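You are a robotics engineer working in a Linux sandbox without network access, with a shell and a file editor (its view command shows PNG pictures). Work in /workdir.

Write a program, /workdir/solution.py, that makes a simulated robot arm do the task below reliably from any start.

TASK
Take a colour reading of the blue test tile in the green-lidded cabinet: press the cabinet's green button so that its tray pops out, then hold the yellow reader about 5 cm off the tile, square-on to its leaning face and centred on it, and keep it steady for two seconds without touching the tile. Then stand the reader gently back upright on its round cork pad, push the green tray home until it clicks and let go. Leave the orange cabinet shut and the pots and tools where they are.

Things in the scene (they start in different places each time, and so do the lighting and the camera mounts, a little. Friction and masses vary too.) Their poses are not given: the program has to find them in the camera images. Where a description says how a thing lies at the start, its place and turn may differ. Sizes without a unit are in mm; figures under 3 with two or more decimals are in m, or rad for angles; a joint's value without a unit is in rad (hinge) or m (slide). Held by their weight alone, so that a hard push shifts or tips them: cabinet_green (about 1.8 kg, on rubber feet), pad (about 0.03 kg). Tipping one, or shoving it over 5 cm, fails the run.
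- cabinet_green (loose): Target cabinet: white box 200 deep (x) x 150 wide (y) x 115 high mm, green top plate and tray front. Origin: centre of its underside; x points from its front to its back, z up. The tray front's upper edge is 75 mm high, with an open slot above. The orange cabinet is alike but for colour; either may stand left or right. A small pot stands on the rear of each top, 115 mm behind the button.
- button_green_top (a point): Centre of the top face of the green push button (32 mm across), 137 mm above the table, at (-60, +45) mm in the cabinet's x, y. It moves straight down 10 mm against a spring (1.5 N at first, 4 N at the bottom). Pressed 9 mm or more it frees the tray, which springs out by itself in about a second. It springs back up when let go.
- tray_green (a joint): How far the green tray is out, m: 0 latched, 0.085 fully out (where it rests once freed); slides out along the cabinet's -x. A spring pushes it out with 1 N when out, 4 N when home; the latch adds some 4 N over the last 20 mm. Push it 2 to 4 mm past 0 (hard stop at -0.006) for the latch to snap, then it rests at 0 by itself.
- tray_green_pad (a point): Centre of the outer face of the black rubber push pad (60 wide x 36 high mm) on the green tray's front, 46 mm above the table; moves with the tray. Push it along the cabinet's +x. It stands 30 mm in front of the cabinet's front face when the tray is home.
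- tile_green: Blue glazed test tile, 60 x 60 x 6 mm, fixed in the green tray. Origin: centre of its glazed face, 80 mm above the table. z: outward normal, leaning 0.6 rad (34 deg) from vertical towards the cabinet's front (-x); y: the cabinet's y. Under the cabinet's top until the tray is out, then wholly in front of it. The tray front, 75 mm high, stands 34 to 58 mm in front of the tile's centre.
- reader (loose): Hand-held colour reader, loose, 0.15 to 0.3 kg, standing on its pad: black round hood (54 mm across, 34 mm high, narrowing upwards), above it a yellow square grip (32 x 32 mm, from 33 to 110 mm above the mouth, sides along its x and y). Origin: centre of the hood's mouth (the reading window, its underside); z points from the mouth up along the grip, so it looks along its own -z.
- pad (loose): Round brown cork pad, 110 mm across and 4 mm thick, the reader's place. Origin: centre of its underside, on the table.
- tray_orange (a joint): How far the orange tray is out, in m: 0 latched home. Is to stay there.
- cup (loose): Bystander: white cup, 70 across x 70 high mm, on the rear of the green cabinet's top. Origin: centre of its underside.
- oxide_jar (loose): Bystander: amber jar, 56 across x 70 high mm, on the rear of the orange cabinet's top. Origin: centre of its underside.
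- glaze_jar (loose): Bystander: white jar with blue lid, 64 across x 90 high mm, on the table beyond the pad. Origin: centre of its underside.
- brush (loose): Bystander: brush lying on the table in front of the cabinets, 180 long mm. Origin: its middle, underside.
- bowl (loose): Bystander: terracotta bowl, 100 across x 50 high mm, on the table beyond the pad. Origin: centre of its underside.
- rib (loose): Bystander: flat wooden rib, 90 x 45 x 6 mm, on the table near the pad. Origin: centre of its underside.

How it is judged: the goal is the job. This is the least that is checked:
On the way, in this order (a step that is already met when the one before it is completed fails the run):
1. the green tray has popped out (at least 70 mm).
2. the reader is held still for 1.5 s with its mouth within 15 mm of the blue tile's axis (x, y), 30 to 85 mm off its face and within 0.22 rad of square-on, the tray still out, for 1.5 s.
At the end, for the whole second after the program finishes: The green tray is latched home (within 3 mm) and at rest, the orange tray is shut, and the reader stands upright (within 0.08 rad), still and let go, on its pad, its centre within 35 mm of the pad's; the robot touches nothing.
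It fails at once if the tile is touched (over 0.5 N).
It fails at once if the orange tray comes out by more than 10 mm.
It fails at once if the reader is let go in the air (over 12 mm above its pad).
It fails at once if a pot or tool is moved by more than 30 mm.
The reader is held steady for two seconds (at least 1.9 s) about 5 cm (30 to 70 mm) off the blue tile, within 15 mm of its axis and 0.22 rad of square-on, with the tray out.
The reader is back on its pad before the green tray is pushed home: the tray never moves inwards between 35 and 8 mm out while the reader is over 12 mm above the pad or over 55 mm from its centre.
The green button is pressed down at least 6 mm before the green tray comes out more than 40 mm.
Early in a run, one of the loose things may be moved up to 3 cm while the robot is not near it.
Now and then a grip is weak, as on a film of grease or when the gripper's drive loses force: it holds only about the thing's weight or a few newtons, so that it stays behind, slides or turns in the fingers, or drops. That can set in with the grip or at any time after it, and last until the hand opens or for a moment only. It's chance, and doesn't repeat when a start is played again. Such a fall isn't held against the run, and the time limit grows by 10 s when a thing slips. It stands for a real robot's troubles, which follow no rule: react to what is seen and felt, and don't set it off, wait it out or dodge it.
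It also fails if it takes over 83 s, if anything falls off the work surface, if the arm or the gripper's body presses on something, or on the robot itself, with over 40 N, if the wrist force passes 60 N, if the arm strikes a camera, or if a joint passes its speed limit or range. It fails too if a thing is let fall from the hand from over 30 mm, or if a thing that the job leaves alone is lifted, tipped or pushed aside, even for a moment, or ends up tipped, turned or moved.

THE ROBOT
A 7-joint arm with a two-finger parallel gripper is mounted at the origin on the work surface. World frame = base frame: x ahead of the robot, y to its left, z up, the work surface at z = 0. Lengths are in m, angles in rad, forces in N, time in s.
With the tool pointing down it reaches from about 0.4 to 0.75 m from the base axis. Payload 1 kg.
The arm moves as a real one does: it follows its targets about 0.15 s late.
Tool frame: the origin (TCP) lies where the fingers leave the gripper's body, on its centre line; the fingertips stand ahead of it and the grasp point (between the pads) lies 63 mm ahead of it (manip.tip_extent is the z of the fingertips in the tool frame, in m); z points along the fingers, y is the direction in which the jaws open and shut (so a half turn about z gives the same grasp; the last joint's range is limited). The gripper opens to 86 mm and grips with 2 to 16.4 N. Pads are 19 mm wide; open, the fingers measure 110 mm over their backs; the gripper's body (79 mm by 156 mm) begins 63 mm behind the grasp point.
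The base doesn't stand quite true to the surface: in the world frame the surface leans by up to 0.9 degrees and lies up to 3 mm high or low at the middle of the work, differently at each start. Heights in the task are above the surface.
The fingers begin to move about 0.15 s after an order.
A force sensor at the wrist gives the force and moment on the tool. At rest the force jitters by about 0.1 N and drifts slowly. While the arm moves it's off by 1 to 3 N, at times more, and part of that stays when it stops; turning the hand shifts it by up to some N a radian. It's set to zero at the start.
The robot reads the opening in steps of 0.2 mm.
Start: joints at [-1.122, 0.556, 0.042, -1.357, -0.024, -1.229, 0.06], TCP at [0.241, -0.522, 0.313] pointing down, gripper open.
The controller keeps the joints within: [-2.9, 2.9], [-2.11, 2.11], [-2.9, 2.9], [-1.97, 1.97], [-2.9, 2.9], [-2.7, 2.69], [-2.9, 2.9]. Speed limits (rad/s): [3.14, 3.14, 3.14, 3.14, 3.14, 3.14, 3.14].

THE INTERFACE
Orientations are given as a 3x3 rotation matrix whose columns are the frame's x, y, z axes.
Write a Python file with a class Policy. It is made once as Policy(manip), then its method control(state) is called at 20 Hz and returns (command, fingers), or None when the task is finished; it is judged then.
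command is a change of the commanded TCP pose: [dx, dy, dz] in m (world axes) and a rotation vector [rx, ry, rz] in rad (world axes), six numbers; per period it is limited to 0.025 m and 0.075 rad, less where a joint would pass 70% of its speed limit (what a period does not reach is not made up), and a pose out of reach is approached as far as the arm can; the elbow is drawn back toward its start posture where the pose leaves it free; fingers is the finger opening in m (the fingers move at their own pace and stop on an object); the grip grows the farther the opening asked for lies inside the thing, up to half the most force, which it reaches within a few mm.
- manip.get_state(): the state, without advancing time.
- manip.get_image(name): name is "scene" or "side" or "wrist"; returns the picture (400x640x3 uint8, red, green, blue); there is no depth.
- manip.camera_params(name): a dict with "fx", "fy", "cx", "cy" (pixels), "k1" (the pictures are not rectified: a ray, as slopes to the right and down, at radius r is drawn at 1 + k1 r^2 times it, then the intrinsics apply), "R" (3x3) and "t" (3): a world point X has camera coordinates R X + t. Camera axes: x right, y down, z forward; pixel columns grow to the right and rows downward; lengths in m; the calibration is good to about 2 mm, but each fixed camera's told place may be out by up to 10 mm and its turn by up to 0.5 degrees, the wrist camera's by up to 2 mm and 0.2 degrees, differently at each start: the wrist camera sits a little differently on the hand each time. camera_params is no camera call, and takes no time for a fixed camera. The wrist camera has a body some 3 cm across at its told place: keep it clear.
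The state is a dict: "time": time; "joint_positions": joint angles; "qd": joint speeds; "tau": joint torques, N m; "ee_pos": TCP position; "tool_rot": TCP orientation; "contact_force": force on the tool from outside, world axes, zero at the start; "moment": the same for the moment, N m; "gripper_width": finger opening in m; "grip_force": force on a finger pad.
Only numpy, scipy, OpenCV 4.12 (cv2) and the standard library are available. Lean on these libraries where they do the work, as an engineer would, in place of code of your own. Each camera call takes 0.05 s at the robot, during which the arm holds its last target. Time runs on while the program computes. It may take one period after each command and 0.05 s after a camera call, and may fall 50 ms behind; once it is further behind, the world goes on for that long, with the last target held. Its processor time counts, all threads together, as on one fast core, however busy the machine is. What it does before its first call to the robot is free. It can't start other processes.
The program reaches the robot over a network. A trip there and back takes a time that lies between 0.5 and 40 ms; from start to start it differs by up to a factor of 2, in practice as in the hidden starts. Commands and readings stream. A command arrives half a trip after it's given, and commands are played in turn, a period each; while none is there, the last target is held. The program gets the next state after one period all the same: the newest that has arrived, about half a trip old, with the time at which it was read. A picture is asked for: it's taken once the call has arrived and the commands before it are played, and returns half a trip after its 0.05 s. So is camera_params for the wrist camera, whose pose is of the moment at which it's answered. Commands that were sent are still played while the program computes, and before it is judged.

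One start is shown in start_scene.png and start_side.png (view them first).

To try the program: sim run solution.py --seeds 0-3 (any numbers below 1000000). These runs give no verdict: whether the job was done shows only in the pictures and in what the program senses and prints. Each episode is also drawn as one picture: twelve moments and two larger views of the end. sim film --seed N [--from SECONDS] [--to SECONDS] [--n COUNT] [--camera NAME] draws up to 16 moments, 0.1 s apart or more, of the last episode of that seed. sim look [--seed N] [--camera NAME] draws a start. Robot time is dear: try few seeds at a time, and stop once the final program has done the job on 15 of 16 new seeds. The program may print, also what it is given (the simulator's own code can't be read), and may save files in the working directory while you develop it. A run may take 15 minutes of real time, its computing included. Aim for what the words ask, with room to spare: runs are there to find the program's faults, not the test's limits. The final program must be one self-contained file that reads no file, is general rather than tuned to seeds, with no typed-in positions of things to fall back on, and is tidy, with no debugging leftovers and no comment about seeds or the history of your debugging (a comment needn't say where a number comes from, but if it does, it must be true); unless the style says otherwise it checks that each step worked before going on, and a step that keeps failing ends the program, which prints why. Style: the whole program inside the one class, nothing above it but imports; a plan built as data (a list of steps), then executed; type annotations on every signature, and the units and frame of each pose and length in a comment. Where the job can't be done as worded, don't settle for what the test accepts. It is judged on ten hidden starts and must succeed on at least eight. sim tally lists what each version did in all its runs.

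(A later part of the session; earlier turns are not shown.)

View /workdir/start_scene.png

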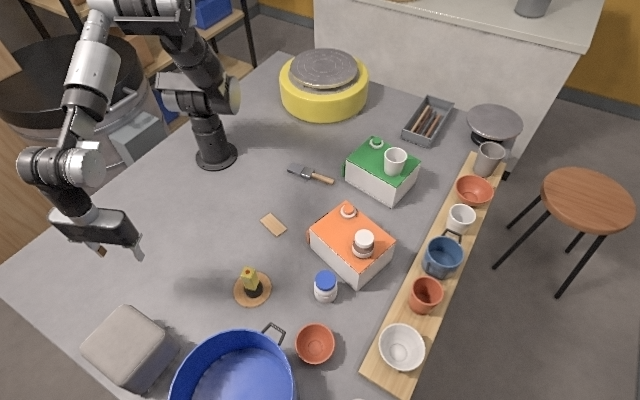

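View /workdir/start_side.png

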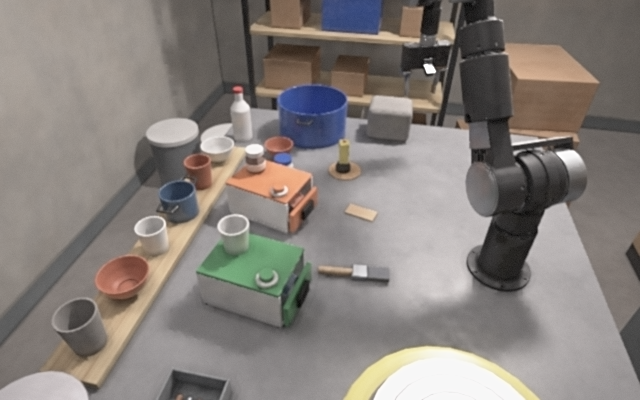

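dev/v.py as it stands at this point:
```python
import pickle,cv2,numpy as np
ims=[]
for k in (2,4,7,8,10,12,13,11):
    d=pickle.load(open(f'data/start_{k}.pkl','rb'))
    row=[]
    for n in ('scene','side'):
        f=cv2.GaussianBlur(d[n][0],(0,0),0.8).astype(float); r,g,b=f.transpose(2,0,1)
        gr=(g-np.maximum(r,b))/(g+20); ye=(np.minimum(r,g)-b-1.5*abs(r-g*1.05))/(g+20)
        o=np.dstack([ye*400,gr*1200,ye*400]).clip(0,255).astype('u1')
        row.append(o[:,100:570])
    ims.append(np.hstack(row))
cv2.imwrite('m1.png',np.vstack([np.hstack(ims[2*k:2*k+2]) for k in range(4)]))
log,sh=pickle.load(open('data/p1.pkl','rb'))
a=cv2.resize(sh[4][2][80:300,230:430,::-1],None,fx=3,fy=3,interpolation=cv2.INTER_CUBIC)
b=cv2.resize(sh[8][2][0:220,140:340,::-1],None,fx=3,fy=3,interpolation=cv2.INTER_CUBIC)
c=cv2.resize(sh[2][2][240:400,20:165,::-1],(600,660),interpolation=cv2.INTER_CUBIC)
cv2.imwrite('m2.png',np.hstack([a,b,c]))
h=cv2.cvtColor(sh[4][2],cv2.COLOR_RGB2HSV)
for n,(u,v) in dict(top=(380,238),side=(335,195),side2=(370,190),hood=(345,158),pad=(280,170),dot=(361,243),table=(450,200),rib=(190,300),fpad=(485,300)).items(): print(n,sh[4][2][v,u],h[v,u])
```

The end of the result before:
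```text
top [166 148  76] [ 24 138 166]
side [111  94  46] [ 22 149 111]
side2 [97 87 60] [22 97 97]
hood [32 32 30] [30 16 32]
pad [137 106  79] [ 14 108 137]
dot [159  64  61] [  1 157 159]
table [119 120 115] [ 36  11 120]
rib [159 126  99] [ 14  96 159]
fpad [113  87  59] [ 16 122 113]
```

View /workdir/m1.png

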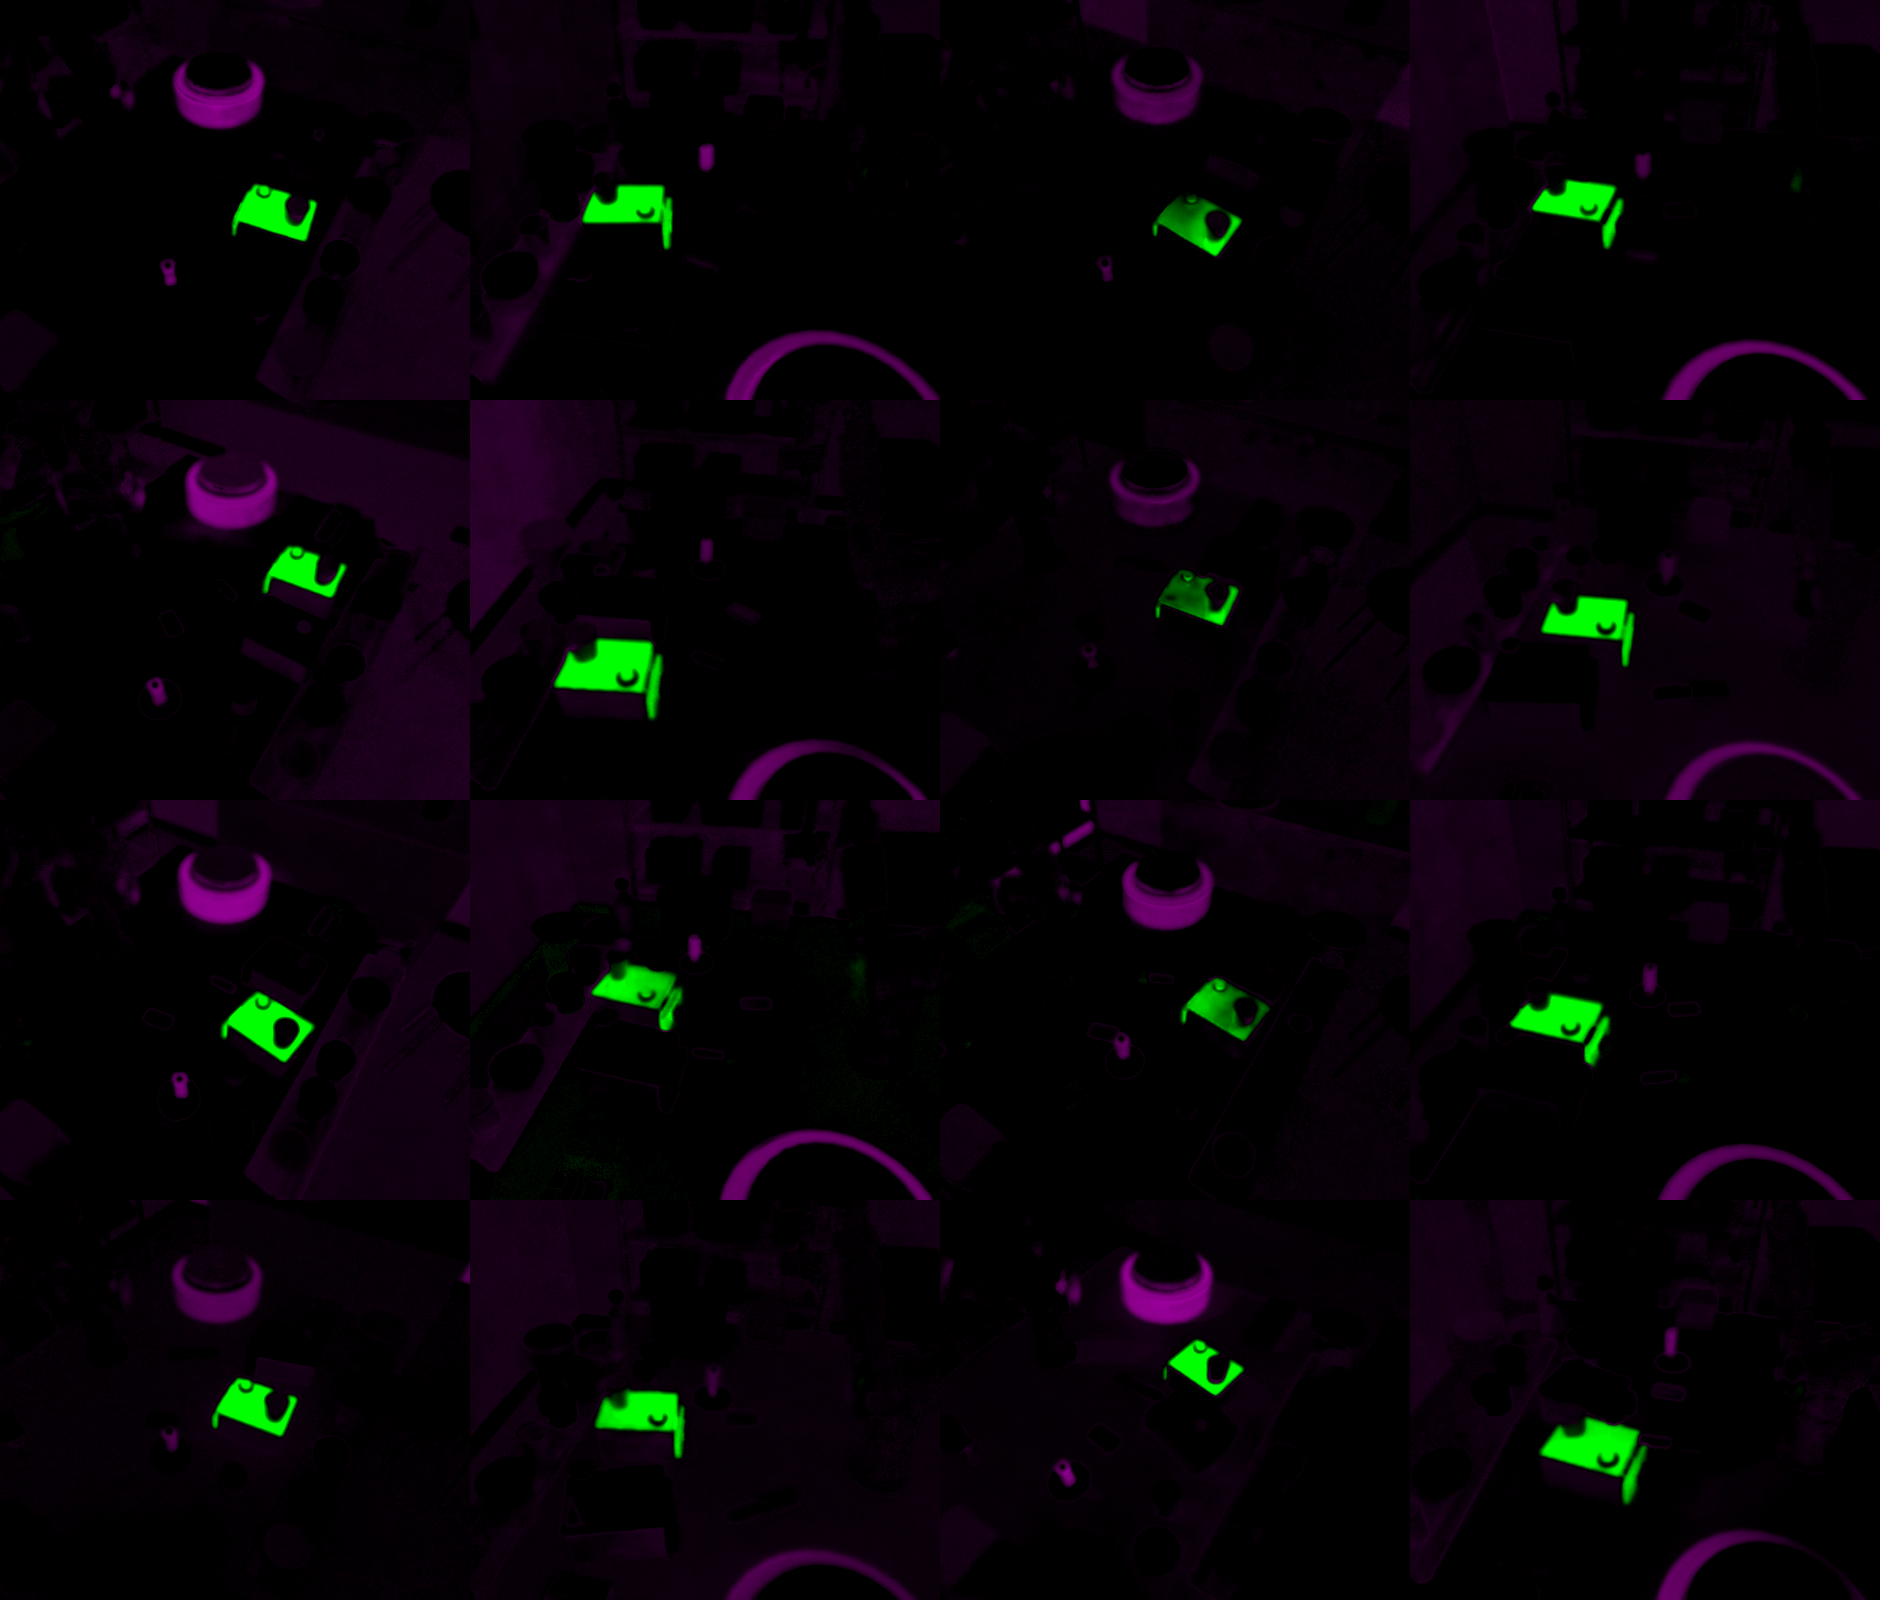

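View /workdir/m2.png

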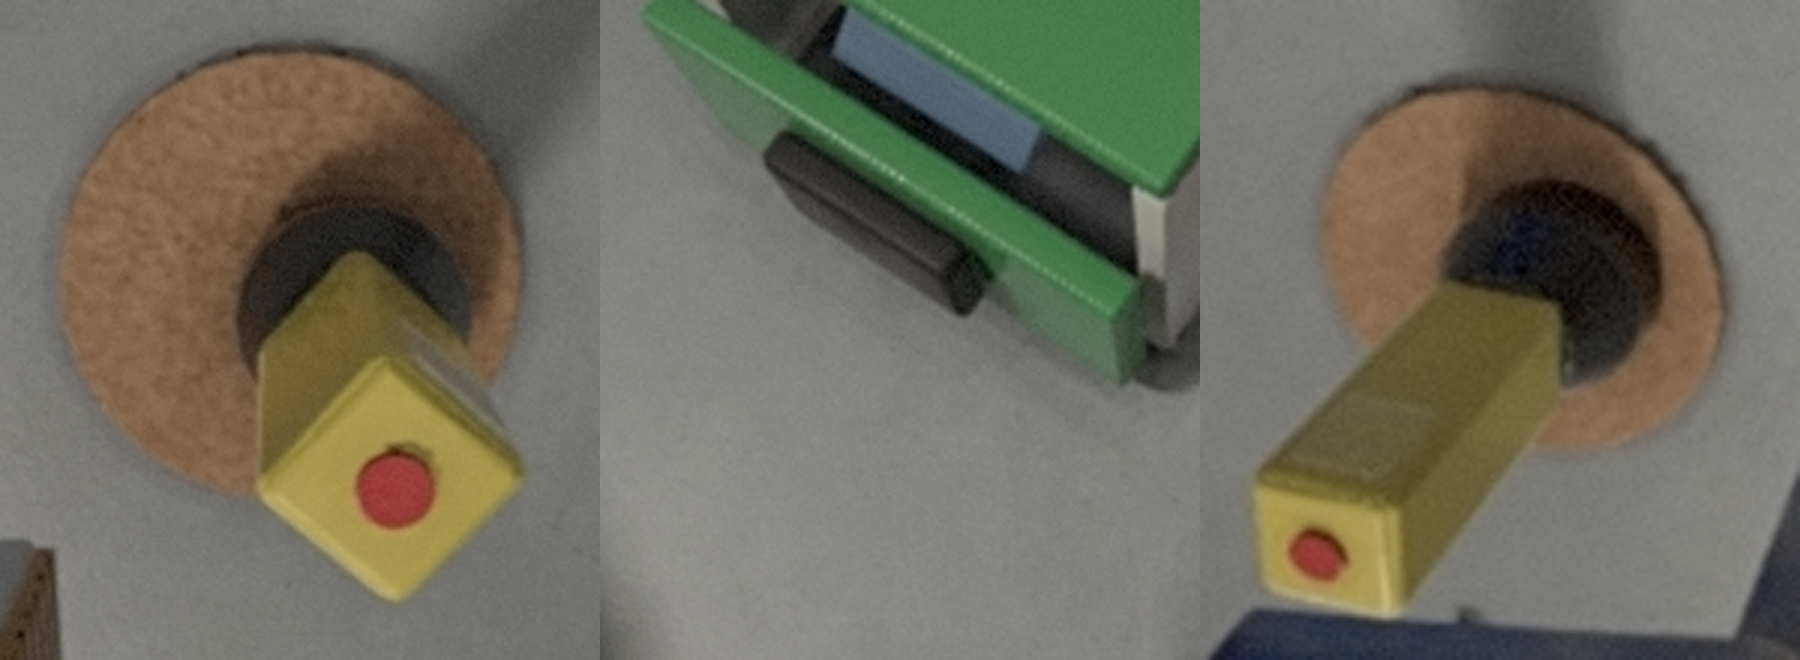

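```bash
cd /workdir; cat > dev/fit.py <<'E'
import pickle,cv2,numpy as np,time,itertools
from scipy.optimize import least_squares
from scipy.spatial.transform import Rotation as Rot
np.set_printoptions(precision=4,suppress=True,linewidth=150)
def K(p): return np.array([[p['fx'],0,p['cx']],[0,p['fy'],p['cy']],[0,0,1]])
def rays(p,uv): return cv2.undistortPoints(np.asarray(uv,float).reshape(-1,1,2),K(p),np.array([p['k1'],0,0,0])).reshape(-1,2)
def proj(p,X): return cv2.projectPoints(np.asarray(X,float),cv2.Rodrigues(p['R'])[0],p['t'],K(p),np.array([p['k1'],0,0,0]))[0].reshape(-1,2)
def box(x,y,z): return np.array(list(itertools.product(x,y,z)))
def outline(m,minarea=100):
    cs=[c[:,0] for c in cv2.findContours(m.astype('u1'),cv2.RETR_EXTERNAL,cv2.CHAIN_APPROX_NONE)[0] if cv2.contourArea(c)>minarea]
    c=np.vstack(cs); return c[(c>1).all(1)&(c<[638,398]).all(1)]
def sd(p,xy,X):
    c=X@p['R'].T+p['t']; q=c[:,:2]/c[:,2:]
    h=q[cv2.convexHull(q.astype('f4'),returnPoints=False)[:,0]]
    e=np.roll(h,-1,0)-h; n=np.c_[e[:,1],-e[:,0]]/np.linalg.norm(e,axis=1)[:,None]
    return (xy@n.T-(h*n).sum(1)).max(1)*p['fx']
def draw(im,p,parts):
    im=cv2.resize(im[...,::-1],None,fx=2,fy=2)
    for X in parts:
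        h=X[cv2.convexHull(proj(p,X).astype('f4'),returnPoints=False)[:,0]]
        pts=np.vstack([np.linspace(a,b,10) for a,b in zip(h,np.roll(h,-1,0))])
        cv2.polylines(im,[(proj(p,pts)*2+0.5).round().astype('i4')],True,(255,0,255),1)
    return im
if __name__=='__main__':
    log,sh=pickle.load(open('data/p1.pkl','rb'))
    V=[]
    for i in (6,7,8,13,11):
        im,p=sh[i][2:4]; r,g,b=cv2.GaussianBlur(im,(0,0),0.8).astype(float).transpose(2,0,1)
        m=(g-np.maximum(r,b))/(g+20)>0.12
        V.append((im,p,rays(p,outline(m,600)[::3])))
    def parts(x):
        R=Rot.from_euler('z',x[3]).as_matrix()
        return [b@R.T+x[:3] for b in (box([-x[4],x[4]],[-x[5],x[5]],[x[6],.115]),box([x[7],x[8]],[-x[9],x[9]],[x[10],.075]))]
    x=np.array([.57,.30,0,-.15,.1,.075,.11,-.118,-.106,.075,.015])
    for c in (15,4,1):
        o=least_squares(lambda x:np.concatenate([np.min([sd(p,xy,X) for X in parts(x)],0) for _,p,xy in V[:4]]),x,loss='cauchy',f_scale=c,x_scale=0.01); x=o.x
        print(x,np.median(abs(o.fun)))
    R=Rot.from_euler('z',x[3]).as_matrix()
    ex=[box([-.13,-.118],[-.03,.03],[.028,.064])@R.T+x[:3], (box([-.03,.03],[-.03,.03],[0])@Rot.from_euler('y',-.6).as_matrix().T+[-.072,0,.08])@R.T+x[:3],
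        np.array([[-.06+.016*np.cos(a),.045+.016*np.sin(a),.137] for a in np.linspace(0,6.28,20)])@R.T+x[:3]]
    o=[draw(im,p,parts(x)+ex) for im,p,_ in V[:4]]
    cv2.imwrite('m1.png',np.vstack([np.hstack([o[0][:,300:1200],o[1][:,300:1200]]),np.hstack([o[2][:400,200:1100],o[3][:400,200:1100]])]))
E
python3 dev/fit.py
cat > dev/v.py <<'E'
import pickle,cv2,numpy as np
ims=[]
for k in range(14):
    d=pickle.load(open(f'data/start_{k}.pkl','rb'))
    im=d['wrist'][0]; grey=np.median(im[::4,::4].reshape(-1,3),0); print(k,grey,[np.median(d[n][0][::4,::4].reshape(-1,3),0) for n in ('scene','side')])
    row=[]
    for n,sl in (('wrist',np.s_[200:400,0:260]),('scene',np.s_[220:320,200:330]),('side',np.s_[115:215,280:410])):
        im=d[n][0]; grey=np.median(im[::4,::4].reshape(-1,3),0)
        f=(cv2.GaussianBlur(im,(0,0),0.8)*(grey.mean()/grey)).astype('f4')/255
        h=cv2.cvtColor(f,cv2.COLOR_RGB2HSV)
        o=cv2.applyColorMap((h[...,0]*255/70).clip(0,255).astype('u1'),cv2.COLORMAP_JET); o[(h[...,1]<0.25)|(h[...,0]>70)]=0
        row.append(cv2.resize(o[sl],(260,200),interpolation=0))
    ims.append(np.hstack(row))
cv2.imwrite('m2.png',np.vstack([np.hstack(ims[2*k:2*k+2]) for k in range(7)]))
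E
python3 dev/v.py
```

View /workdir/m1.png

View /workdir/m2.png

```text
[ 0.5745  0.3062 -0.0065 -0.1751  0.0943  0.0763  0.115  -0.1084 -0.106   0.0815  0.059 ] 3.5967725062698293
[ 0.5873  0.3038  0.0051 -0.1634  0.0999  0.0747  0.1106 -0.1185 -0.1058  0.0719  0.0352] 1.201417494516304
[ 0.5881  0.3034  0.0061 -0.1587  0.0998  0.0747  0.1063 -0.1193 -0.1067  0.0724  0.0218] 0.6878777805193446
0 [110. 106. 103.] [array([124., 113., 107.]), array([140., 130., 124.])]
1 [111. 108. 107.] [array([136., 127., 118.]), array([134., 128., 120.])]
2 [113. 106. 105.] [array([128., 117., 111.]), array([145., 137., 130.])]
3 [112. 110. 108.] [array([120., 106., 100.]), array([130., 123., 115.])]
4 [114. 110. 107.] [array([118., 109., 103.]), array([144., 135., 126.])]
5 [116. 112. 106.] [array([124., 110., 102.]), array([138., 127., 116.])]
6 [112. 110. 109.] [array([131., 121., 118.]), array([125., 118., 114.])]
7 [112. 112. 109.] [array([131., 121., 109.]), array([136., 129., 102.])]
8 [115. 109. 102.] [array([131., 119., 108.]), array([144., 126., 118.])]
9 [115. 112. 108.] [array([126., 117., 111.]), array([139., 124., 116.])]
10 [112. 113. 110.] [array([124., 118., 111.]), array([130., 126., 118.])]
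11 [114. 113. 106.] [array([132., 118., 109.]), array([160., 140., 117.])]
12 [109. 107. 104.] [array([112., 106., 101.]), array([115., 108., 102.])]
13 [114. 108. 102.] [array([135., 122., 115.]), array([128., 120., 113.])]
```

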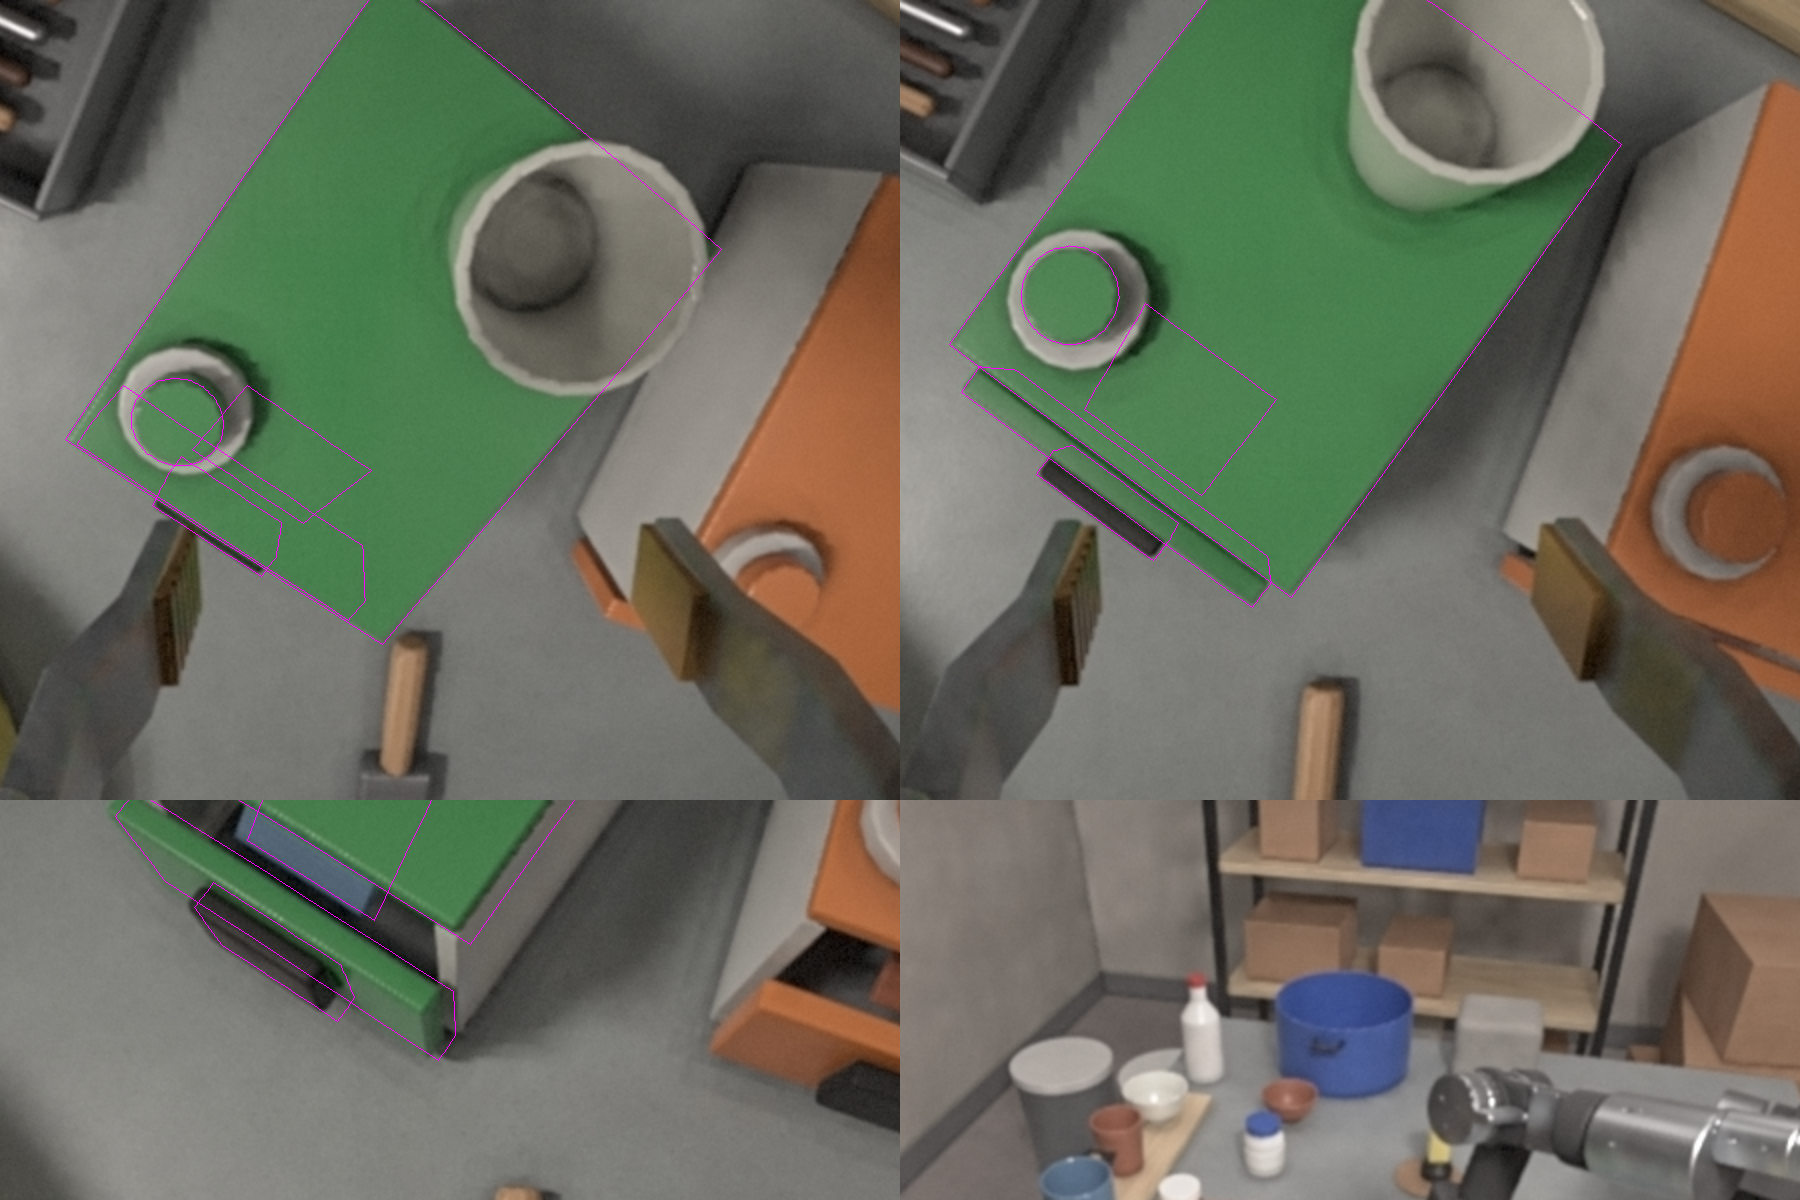

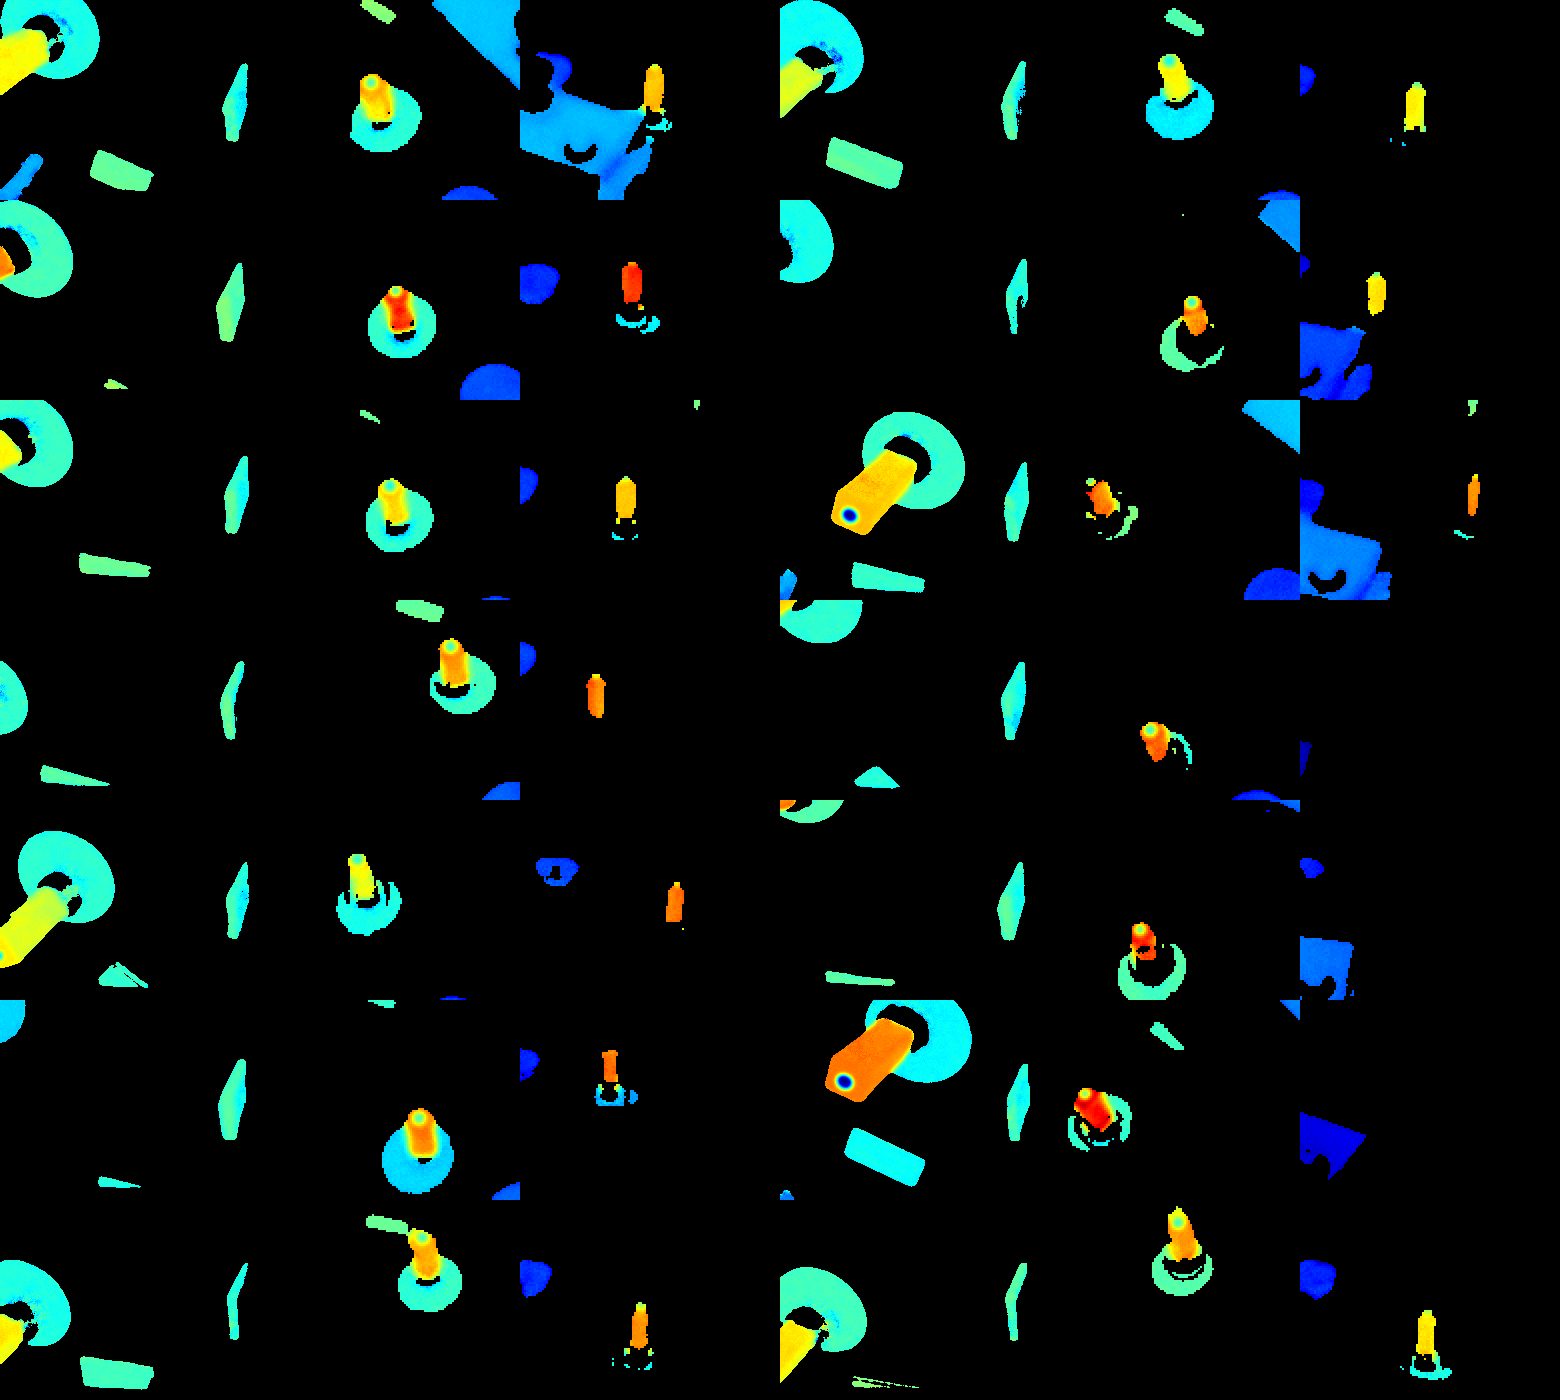

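```bash
cd /workdir; cat > solution.py <<'E'
import itertools
from typing import Any, Callable, Generator, Iterator, NamedTuple, Optional, Sequence

import cv2
import numpy as np
from scipy.optimize import least_squares
from scipy.signal import convolve


class Policy:
    """Opens the green cabinet, reads its tile, puts the reader back and shuts the tray.

    Lengths are in m, angles in rad, forces in N, times in s. A pose is a 4x4 matrix, in the
    world frame unless its comment names another.
    """

    class Step(NamedTuple):
        name: str
        action: Callable[[], Iterator[np.ndarray]]
        resume: str

    class View(NamedTuple):
        hsv: np.ndarray
        matrix: np.ndarray
        distortion: np.ndarray
        pose: np.ndarray

    class Failure(Exception):
        pass

    Motion = Iterator[np.ndarray]

    PERIOD = 0.05
    TRIES = 4
    OPEN = 0.086
    GRASP_POINT = 0.063
    SHOULDER = np.array([0.0, 0.0, 0.282])
    WRIST = np.array([0.0, 0.0, -0.234])
    ELBOW_FREE = 0.46

    COLOURS = {"green": (85, 170, 0.12, 0.08), "yellow": (38, 72, 0.25, 0.12), "cork": (12, 37, 0.22, 0.12)}

    BUTTON = np.array([-0.060, 0.045, 0.137])
    PUSH_PAD = np.array([-0.130, 0.0, 0.046])
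    TILE = np.array([-0.072, 0.0, 0.080])
    TILE_LEAN = 0.6
    TRAY_OUT = 0.085
    LEAN = 0.6
    GRASP_HEIGHT = 0.062
    CARRY_HEIGHT = 0.16

    def __init__(self, manip: Any) -> None:
        cv2.setNumThreads(1)
        self.manip = manip
        self.state: dict = {}
        self.fingers = self.OPEN
        self.cabinet = np.eye(4)
        self.tray = 0.0
        self.reader = np.eye(4)
        self.pad: Optional[np.ndarray] = None
        self.held: Optional[np.ndarray] = None
        self.tile_read = False
        self.plate = self.box((-0.1, 0.1), (-0.075, 0.075), (0.110, 0.115))
        self.tray_front = self.box((-0.118, -0.106), (-0.072, 0.072), (0.015, 0.075))
        self.grip = np.vstack([self.box((-0.016, 0.016), (-0.014, 0.014), (0.033, 0.108)),
                               self.box((-0.014, 0.014), (-0.016, 0.016), (0.033, 0.108)),
                               self.box((-0.014, 0.014), (-0.014, 0.014), (0.033, 0.110))])
        turn = np.linspace(0, 2 * np.pi, 32, endpoint=False)
        self.disc = np.c_[0.055 * np.cos(turn), 0.055 * np.sin(turn), 0 * turn]
        self.program = self.execute([
            self.Step("survey", self.survey, "survey"),
            self.Step("open tray", self.open_tray, "open tray"),
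            self.Step("pick reader", self.pick_reader, "pick reader"),
            self.Step("read tile", self.read_tile, "pick reader"),
            self.Step("return reader", self.return_reader, "pick reader"),
            self.Step("close tray", self.close_tray, "close tray"),
        ])

    def control(self, state: dict) -> Optional[tuple[np.ndarray, float]]:
        self.state = state
        command = next(self.program, None)
        return None if command is None else (command, self.fingers)

    def execute(self, plan: list[Step]) -> Motion:
        names = [step.name for step in plan]
        failures = dict.fromkeys(names, 0)
        index = 0
        while index < len(plan):
            step = plan[index]
            try:
                yield from step.action()
                index += 1
            except self.Failure as why:
                failures[step.name] += 1
                print(f"{self.state['time']:.1f} s: '{step.name}' failed: {why}")
                if failures[step.name] == self.TRIES:
                    print(f"Giving up: '{step.name}' failed {self.TRIES} times.")
                    return
                index = names.index(step.resume)
        print(f"Done after {self.state['time']:.1f} s.")

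    def require(self, condition: bool, why: str) -> None:
        if not condition:
            raise self.Failure(why)

    # ---- steps

    def survey(self) -> Motion:
        yield from self.wait(0.05)
        views = [self.look("scene"), self.look("side")]
        centres = []
        for view in views:
            blobs = self.blobs(view, "green", 200)
            if blobs:
                centres.append(self.on_level(view, max(blobs, key=cv2.contourArea), 0.115).mean(axis=0))
        self.require(bool(centres), "no green cabinet in sight")
        x, y, _ = np.mean(centres, axis=0)
        starts = [self.pose((x, y, 0), np.arctan2(y, x) + turn) for turn in (-0.6, 0.0)]
        self.fit_cabinet(views, starts, (0.0,), 0.3)

    def open_tray(self) -> Motion:
        yield from self.inspect_cabinet()
        if self.tray < 0.07:
            self.fingers = 0.0
            tip = self.manip.tip_extent
            yield from self.move(self.aim(self.cabinet, self.BUTTON + (0, 0, 0.04), 0, tip),
                                 self.aim(self.cabinet, self.BUTTON + (0, 0, 0.010), 0, tip))
            pressed = yield from self.push(self.aim(self.cabinet, self.BUTTON - (0, 0, 0.022), 0, tip), 0.02, 7.0)
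            yield from self.wait(0.3)
            yield from self.rise(0.04)
            yield from self.inspect_cabinet()
            self.require(self.tray > 0.075, "the tray did not pop out" if pressed else "the button was not felt")

    def pick_reader(self) -> Motion:
        if self.held is not None:
            yield from self.stand_reader()
        yield from self.inspect_reader(self.spot_reader())
        options = [self.reader @ self.pose(yaw=k * np.pi / 2) for k in range(4)]
        self.reader = max(options, key=lambda pose: pose[:2, 0] @ pose[:2, 3])
        self.fingers = self.OPEN
        grasp = self.aim(self.reader, (0, 0, self.GRASP_HEIGHT), -self.LEAN, self.GRASP_POINT)
        yield from self.move(grasp @ self.pose((0, 0, -0.08)))
        self.look("wrist")
        yield from self.move(grasp, speed=0.12)
        self.fingers = 0.0
        yield from self.wait(0.7)
        self.held = np.linalg.inv(self.tool()) @ self.reader
        self.measure_hold()
        yield from self.move(self.pose((0, 0, 0.02)) @ self.tool(), speed=0.08)
        self.measure_hold()

    def read_tile(self) -> Motion:
        if self.tile_read:
            return
        tile = self.cabinet @ self.pose(self.TILE - (self.tray, 0, 0), pitch=-self.TILE_LEAN)
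        here = self.tool() @ self.held
        here[2, 3] = self.CARRY_HEIGHT
        gate = self.cabinet @ self.pose((-0.25, 0, self.CARRY_HEIGHT))
        yield from self.carry(here, gate, tile @ self.pose((0, 0, 0.09)))
        self.measure_hold()
        yield from self.carry(tile @ self.pose((0, 0, 0.05)), speed=0.08)
        self.look("side")
        self.look("scene")
        for _ in range(5):
            self.measure_hold()
            yield from self.wait(0.4)
        self.measure_hold()
        self.tile_read = True

    def return_reader(self) -> Motion:
        yield from self.stand_reader()
        yield from self.inspect_reader(self.reader[:3, 3])
        self.require(np.linalg.norm((self.reader - self.pad)[:2, 3]) < 0.025, "the reader is off the pad's centre")

    def stand_reader(self) -> Motion:
        route = []
        here = self.tool() @ self.held
        place = self.pose(self.pad[:3, 3], np.arctan2(self.pad[1, 3], self.pad[0, 3]))
        if np.linalg.norm((here - place)[:2, 3]) > 0.06:
            here[2, 3] = self.CARRY_HEIGHT
            route = [here, self.cabinet @ self.pose((-0.25, 0, self.CARRY_HEIGHT)), place @ self.pose((0, 0, self.CARRY_HEIGHT))]
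        yield from self.carry(*route, place @ self.pose((0, 0, 0.03)))
        self.measure_hold()
        yield from self.carry(place @ self.pose((0, 0, 0.008)), speed=0.08)
        yield from self.push(place @ self.pose((0, 0, -0.008)) @ np.linalg.inv(self.held), 0.012, 3.5)
        self.measure_hold()
        self.reader, self.held, self.fingers = place, None, self.OPEN
        yield from self.wait(0.5)
        yield from self.move(self.tool() @ self.pose((0, 0, -0.08)), settle=False)

    def close_tray(self) -> Motion:
        yield from self.inspect_cabinet()
        self.fingers = 0.0
        tip = self.manip.tip_extent
        start = self.PUSH_PAD - (self.tray + 0.03, 0, 0)
        yield from self.move(self.aim(self.cabinet, start + (0, 0, 0.12), -0.1, tip), self.aim(self.cabinet, start, -0.1, tip))
        self.look("side")
        yield from self.move(self.aim(self.cabinet, self.PUSH_PAD - (0.04, 0, 0), 0.15, tip), speed=0.06)
        yield from self.push(self.aim(self.cabinet, self.PUSH_PAD + (0.0, 0, 0), 0.15, tip), 0.015, 9.0)
        self.look("side")
        yield from self.move(self.aim(self.cabinet, self.PUSH_PAD - (0.04, 0, 0), 0.15, tip), speed=0.06)
        yield from self.rise(0.1)
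        yield from self.inspect_cabinet()
        self.require(self.tray < 0.01, "the tray did not latch")

    # ---- finding things

    def inspect_cabinet(self) -> Motion:
        self.fingers = self.OPEN
        yield from self.move(self.aim(self.cabinet, (-0.125, 0, 0.33), 0, 0))
        self.fit_cabinet([self.look("wrist")], [self.cabinet], (0.0, self.TRAY_OUT), 0.6)

    def fit_cabinet(self, views: list[View], starts: list[np.ndarray], trays: Sequence[float], least: float) -> None:
        outlines = [(view, self.outline(view, self.blobs(view, "green", 200))) for view in views]
        fits = []
        for start, tray in itertools.product(starts, trays):
            def shape(x: np.ndarray) -> list[np.ndarray]:
                return [self.plate, self.tray_front - (tray + x[0], 0, 0)]
            pose, extra, score = self.fit(outlines, shape, start, (0.05, 0.05, 0.008, 0.005, 0.005, 0.5, 0.02 * tray + 0.0005))
            fits.append((score, pose, tray + extra[0]))
        score, cabinet, tray = max(fits, key=lambda fit: fit[0])
        self.require(score > least, "the green cabinet was not recognised")
        self.cabinet, self.tray = cabinet, tray

    def spot_reader(self) -> np.ndarray:
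        spots = []
        for view in (self.look("scene"), self.look("side")):
            for blob in self.blobs(view, "yellow", 25):
                spot = self.on_level(view, blob, 0.06).mean(axis=0)
                area = cv2.contourArea(blob) * (np.linalg.norm(spot - view.pose[:3, 3]) / view.matrix[0, 0]) ** 2
                if 0.0005 < area < 0.006 and 0.2 < np.hypot(*spot[:2]) < 0.8:
                    spots.append(spot)
        self.require(bool(spots), "no reader in sight")
        return max(spots, key=lambda spot: np.exp(-np.sum((np.array(spots) - spot) ** 2, axis=1) / 0.1 ** 2).sum())

    def inspect_reader(self, near: np.ndarray) -> Motion:
        self.fingers = self.OPEN
        yield from self.move(self.aim(self.pose((near[0], near[1], 0), np.arctan2(near[1], near[0])), (0, 0, 0.27), 0, 0))
        view = self.look("wrist")
        blobs = self.blobs(view, "yellow", 600)
        self.require(bool(blobs), "the reader is not under the hand")
        blob = min(blobs, key=lambda b: np.linalg.norm(self.on_level(view, b, 0.06).mean(axis=0)[:2] - near[:2]))
        x, y, _ = self.on_level(view, blob, 0.075).mean(axis=0)
        outlines = [(view, self.outline(view, [blob]))]
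        fits = [self.fit(outlines, lambda _: [self.grip], self.pose((x, y, 0.004), yaw), (0.05, 0.05, 0.005, 0.01, 0.01, 1))
                for yaw in (0, np.pi / 4)]
        self.reader, _, score = max(fits, key=lambda fit: fit[2])
        self.require(score > 0.6, "the reader was not recognised")
        blobs = [b for b in self.blobs(view, "cork", 1500) if np.linalg.norm(self.on_level(view, b, 0).mean(axis=0)[:2] - (x, y)) < 0.1]
        self.require(bool(blobs), "no pad in sight")
        blob = max(blobs, key=cv2.contourArea)
        centre, _ = cv2.minEnclosingCircle(self.on_level(view, blob, 0.004)[:, :2].astype(np.float32))
        self.pad, _, score = self.fit([(view, self.outline(view, [blob]))], lambda _: [self.disc], self.pose((*centre, self.reader[2, 3])),
                                      (0.05, 0.05, 0.002, 0.005, 0.005, 0.005))

    def measure_hold(self) -> None:
        if self.state["gripper_width"] < 0.025:
            self.held = None
            raise self.Failure("the reader is not in the hand")
        view = self.look("wrist")
        tool = self.tool()
        blobs = self.blobs(view, "yellow", 1500)
        self.require(bool(blobs), "the reader is not seen in the hand")
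        pose, _, score = self.fit([(view, self.outline(view, [max(blobs, key=cv2.contourArea)]))], lambda _: [self.grip], tool @ self.held,
                                  (0.02, 0.002, 0.02, 0.01, 0.3, 0.01))

    # ---- vision

    def look(self, camera: str) -> View:
        image = cv2.GaussianBlur(self.manip.get_image(camera), (0, 0), 0.8).astype(np.float32) / 255
        params = self.manip.camera_params(camera)
        sample = image[::8, ::8].reshape(-1, 3)
        grey = np.median(sample[np.ptp(sample, axis=1) <= 0.25 * sample.max(axis=1)], axis=0)
        extrinsic = np.eye(4)
        extrinsic[:3] = np.c_[params["R"], params["t"]]
        return self.View(cv2.cvtColor(image * (grey.mean() / grey), cv2.COLOR_RGB2HSV),
                         np.array([[params["fx"], 0, params["cx"]], [0, params["fy"], params["cy"]], [0, 0, 1]]),
                         np.array([params["k1"], 0, 0, 0]), np.linalg.inv(extrinsic))

    def blobs(self, view: View, colour: str, least_area: float) -> list[np.ndarray]:
        low, high, saturation, value = self.COLOURS[colour]
        mask = cv2.inRange(view.hsv, (low, saturation, value), (high, 1.0, 2.0))
        mask = cv2.morphologyEx(mask, cv2.MORPH_OPEN, np.ones((3, 3), np.uint8))
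        contours, _ = cv2.findContours(mask, cv2.RETR_EXTERNAL, cv2.CHAIN_APPROX_NONE)
        return [contour[:, 0] for contour in contours if cv2.contourArea(contour) > least_area]

    def slopes(self, view: View, pixels: np.ndarray) -> np.ndarray:
        return cv2.undistortPoints(pixels[:, None].astype(float), view.matrix, view.distortion)[:, 0]

    def on_level(self, view: View, pixels: np.ndarray, height: float) -> np.ndarray:
        rays = np.c_[self.slopes(view, pixels), np.ones(len(pixels))] @ view.pose[:3, :3].T
        return view.pose[:3, 3] + rays * (height - view.pose[2, 3]) / rays[:, 2:]

    def outline(self, view: View, blobs: list[np.ndarray]) -> np.ndarray:
        pixels = np.vstack([np.empty((0, 2)), *blobs])
        pixels = pixels[((pixels > 1) & (pixels < np.array(view.hsv.shape[1::-1]) - 2)).all(axis=1)]
        return self.slopes(view, pixels[::len(pixels) // 200 + 1]) if len(pixels) else pixels

    def fit(self, outlines: list[tuple[View, np.ndarray]], shape: Callable[[np.ndarray], list[np.ndarray]],
            start: np.ndarray, spread: Sequence[float]) -> tuple[np.ndarray, np.ndarray, float]:
        self.require(any(len(points) > 20 for _, points in outlines), "too little of the thing is in sight")
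        cameras = [np.linalg.inv(view.pose) for view, _ in outlines]

        def moved(x: np.ndarray) -> np.ndarray:
            change = np.eye(4)
            change[:3] = np.c_[cv2.Rodrigues(x[3:6])[0], x[:3]]
            return start @ change

        def gaps(x: np.ndarray) -> np.ndarray:
            pose, parts = moved(x), shape(x[6:])
            return np.concatenate([
                view.matrix[0, 0] * np.min([self.outside(points, self.apply(camera @ pose, part)) for part in parts], axis=0)
                for camera, (view, points) in zip(cameras, outlines)])

        def residuals(u: np.ndarray, scale: float) -> np.ndarray:
            gap = gaps(u * spread)
            return np.r_[0.5 * np.sign(gap) * np.sqrt(np.log1p((gap / scale) ** 2)), u]

        u = np.zeros(len(spread))
        for scale in (15.0, 4.0, 1.5):
            u = least_squares(residuals, u, args=(scale,), ftol=1e-3, max_nfev=15).x
        x = u * spread
        return moved(x), x[6:], float(np.mean(np.abs(gaps(x)) < 2.5))

    @staticmethod
    def outside(points: np.ndarray, solid: np.ndarray) -> np.ndarray:
        corners = solid[:, :2] / np.maximum(solid[:, 2:], 0.01)
        hull = corners[cv2.convexHull(corners.astype(np.float32), returnPoints=False)[:, 0]]
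        edges = np.roll(hull, -1, axis=0) - hull
        normals = edges[:, ::-1] * (1, -1) / np.hypot(edges[:, :1], edges[:, 1:])
        return (points @ normals.T - (hull * normals).sum(axis=1)).max(axis=1)

    # ---- motion

    def tool(self) -> np.ndarray:
        pose = np.eye(4)
        pose[:3] = np.c_[self.state["tool_rot"], self.state["ee_pos"]]
        return pose

    def wait(self, duration: float) -> Motion:
        for _ in range(round(duration / self.PERIOD)):
            yield np.zeros(6)

    def rise(self, height: float) -> Motion:
        yield from self.move(self.pose((0, 0, height)) @ self.tool(), settle=False)

    def carry(self, *route: np.ndarray, speed: float = 0.22) -> Motion:
        yield from self.move(*[pose @ np.linalg.inv(self.held) for pose in route], speed=speed)

    def move(self, *route: np.ndarray, speed: float = 0.3, settle: bool = True) -> Motion:
        poses = [self.tool(), *route]
        commands = []
        for begin, end in zip(poses, poses[1:]):
            change = self.difference(begin, end)
            swing = abs(min(self.reach(end), self.ELBOW_FREE) - min(self.reach(begin), self.ELBOW_FREE))
            duration = max(np.linalg.norm(change[:3]) / speed, np.linalg.norm(change[3:]) / 0.9, swing / 0.05)
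            count = int(duration / self.PERIOD) + 1
            commands += [change / count] * count
        window = np.hanning(11)[1:-1, None]
        yield from convolve(commands, window / window.sum())
        yield from self.wait(0.25)
        for _ in range(3 if settle else 0):
            error = self.difference(self.tool(), route[-1])
            if np.linalg.norm(error[:3]) < 0.003 and np.linalg.norm(error[3:]) < 0.02:
                return
            yield from [error / 4] * 4
            yield from self.wait(0.25)

    def push(self, goal: np.ndarray, speed: float, limit: float) -> Generator[np.ndarray, None, bool]:
        change = self.difference(self.tool(), goal)
        distance = np.linalg.norm(change[:3])
        count = int(distance / speed / self.PERIOD) + 1
        rest = np.array(self.state["contact_force"])
        for command in [change / count] * count + [np.zeros(6)] * 4:
            if (rest - self.state["contact_force"]) @ change[:3] / distance > limit:
                return True
            yield command
        return False

    # ---- geometry

    def reach(self, tool: np.ndarray) -> float:
        return float(np.linalg.norm(self.apply(tool, self.WRIST) - self.SHOULDER))

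    def aim(self, frame: np.ndarray, point: Sequence[float], tilt: float, ahead: float) -> np.ndarray:
        return frame @ self.pose(point, pitch=-tilt) @ np.diag([1.0, -1.0, -1.0, 1.0]) @ self.pose((0, 0, -ahead))

    @staticmethod
    def pose(position: Sequence[float] = (0, 0, 0), yaw: float = 0.0, pitch: float = 0.0) -> np.ndarray:
        pose = np.eye(4)
        pose[:3, :3] = cv2.Rodrigues(np.array([0.0, 0.0, yaw]))[0] @ cv2.Rodrigues(np.array([0.0, pitch, 0.0]))[0]
        pose[:3, 3] = position
        return pose

    @staticmethod
    def difference(begin: np.ndarray, end: np.ndarray) -> np.ndarray:
        return np.r_[end[:3, 3] - begin[:3, 3], cv2.Rodrigues(end[:3, :3] @ begin[:3, :3].T)[0].ravel()]

    @staticmethod
    def apply(pose: np.ndarray, points: np.ndarray) -> np.ndarray:
        return points @ pose[:3, :3].T + pose[:3, 3]

    @staticmethod
    def box(*limits: tuple[float, float]) -> np.ndarray:
        return np.array(list(itertools.product(*limits)))
E
cat > dev/wrap.txt <<'E'

Base = Policy
import pickle, time, os, traceback
class Rec:
    def __init__(s, m, o): s.m, s.o, s.tip_extent = m, o, m.tip_extent
    def get_image(s, n):
        im = s.m.get_image(n); s.o.shots.append(dict(t=s.o.state['time'], name=n, im=im, fits=[], state=s.o.state)); return im
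    def camera_params(s, n):
        p = s.m.camera_params(n)
        if s.o.shots: s.o.shots[-1]['p'] = p
        return p
    def get_state(s): return s.m.get_state()
class Policy(Base):
    def __init__(s, m):
        s.shots, s.log, s.notes = [], [], []
        np.set_printoptions(precision=4, suppress=True, linewidth=160)
        Base.__init__(s, Rec(m, s))
    def execute(s, plan):
        def wrap(st):
            def act():
                s.notes.append(f"{s.state['time']:.1f} == {st.name}")
                yield from st.action()
            return st._replace(action=act)
        return Base.execute(s, [wrap(st) for st in plan])
    def fit(s, outlines, shape, start, spread, *a, **k):
        t = time.process_time(); r = Base.fit(s, outlines, shape, start, spread, *a, **k)
        s.shots[-1]['fits'].append(dict(r=r, start=start, parts=[s.apply(r[0], p) for p in shape(r[1])], dt=time.process_time()-t, held=s.held, pts=outlines[-1][1]))
        return r
    def control(s, st):
        try: c = Base.control(s, st)
        except Exception: traceback.print_exc(); print(traceback.format_exc()); c = None
        s.log.append(dict(st, cmd=None if c is None else c[0], fingers=s.fingers, held=s.held))
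        if c is None or st['time'] > 81.5 and not hasattr(s, 'dumped'):
            s.dumped = 1
            key = '%s_%d' % (TAG, abs(hash(float(s.shots[0]['p']['fx']))) % 10000)
            pickle.dump(dict(log=s.log, shots=s.shots, notes=s.notes), open(f'/workdir/data/{key}.pkl', 'wb')); print('log', key)
        return c
E
cat > dev/go.sh <<'E'
#!/bin/bash
# usage: go.sh TAG SEEDS [extra]
cd /workdir; (cat solution.py; echo "TAG='$1'"; cat dev/wrap.txt; [ -n "$3" ] && cat $3) > dev/run_$1.py; sim run dev/run_$1.py --seeds $2
E
chmod +x dev/go.sh
cat > dev/show.py <<'E'
import sys,pickle,cv2,numpy as np
sys.path.insert(0,'dev'); from fit import proj
np.set_printoptions(precision=4,suppress=True,linewidth=170)
d=pickle.load(open(f'data/{sys.argv[1]}.pkl','rb')); print(*d['notes'],sep=' | ')
sel=[int(a) for a in sys.argv[2].split(',')] if len(sys.argv)>2 else None
ims=[]
for i,s in enumerate(d['shots']):
    im=s['im'][...,::-1].copy(); p=s.get('p')
    for f in s['fits']:
        T,e,sc=f['r'][:3]; txt=f"{i} {s['t']:.1f} {s['name']} sc {sc:.2f} dt {f['dt']:.2f} p {T[:3,3]} rv {cv2.Rodrigues(T[:3,:3])[0].ravel()} {e}"
        if f['held'] is not None:
            D=np.linalg.inv(f['start'])@T; txt+=f" | dev {D[:3,3]*1000} {cv2.Rodrigues(D[:3,:3])[0].ravel()}"
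        print(txt)
        if sc>=0.3:
          for X in f['parts']:
            h=X[cv2.convexHull(proj(p,X).astype('f4'),returnPoints=False)[:,0]]
            pts=np.vstack([np.linspace(a,b,10) for a,b in zip(h,np.roll(h,-1,0))])
            cv2.polylines(im,[proj(p,pts).clip(-2000,2000).round().astype('i4')],True,(255,0,255),1)
    if sel is None or i in sel: ims.append(cv2.putText(im,f"{i} {s['t']:.1f}",(5,20),0,0.7,(0,0,255),2))
nc=3 if len(ims)<=12 else 5
ims+=[ims[0]*0]*(-len(ims)%nc)
M=np.vstack([np.hstack(ims[k:k+nc]) for k in range(0,len(ims),nc)])
cv2.imwrite('m1.png',cv2.resize(M,None,fx=1920/M.shape[1],fy=1920/M.shape[1],interpolation=cv2.INTER_AREA))
E
cat > dev/trace.py <<'E'
import sys,pickle,numpy as np
np.set_printoptions(precision=4,suppress=True,linewidth=200)
d=pickle.load(open(f'data/{sys.argv[1]}.pkl','rb')); a,b=map(float,sys.argv[2:4]); st=int(sys.argv[4]) if len(sys.argv)>4 else 1
for s in [s for s in d['log'] if a<=s['time']<=b][::st]:
    print(f"{s['time']:.2f}",(s['ee_pos']*1000).round(1),'F',s['contact_force'].round(1),'M',s['moment'].round(2),f"w {s['gripper_width']*1000:.1f} g {s['grip_force']:.1f}",'c',None if s['cmd'] is None else (s['cmd'][:3]*1000).round(1),*(['q',s['joint_positions'].round(2)] if len(sys.argv)>5 else []))
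E
dev/go.sh a 0
```

```text
seed 0: ran (51.1 s, 0.18 s of it while the program computed)
  peaks (forces smoothed over 0.04 s; joint_speed as a share of its limit): {'wrist_N': 16.8, 'joint_speed': 0.32}
  printed:
    Done after 49.6 s.
    log a_3352
seed 0 drawn, picture: /workdir/pics/film_17_0.png
1 run
```

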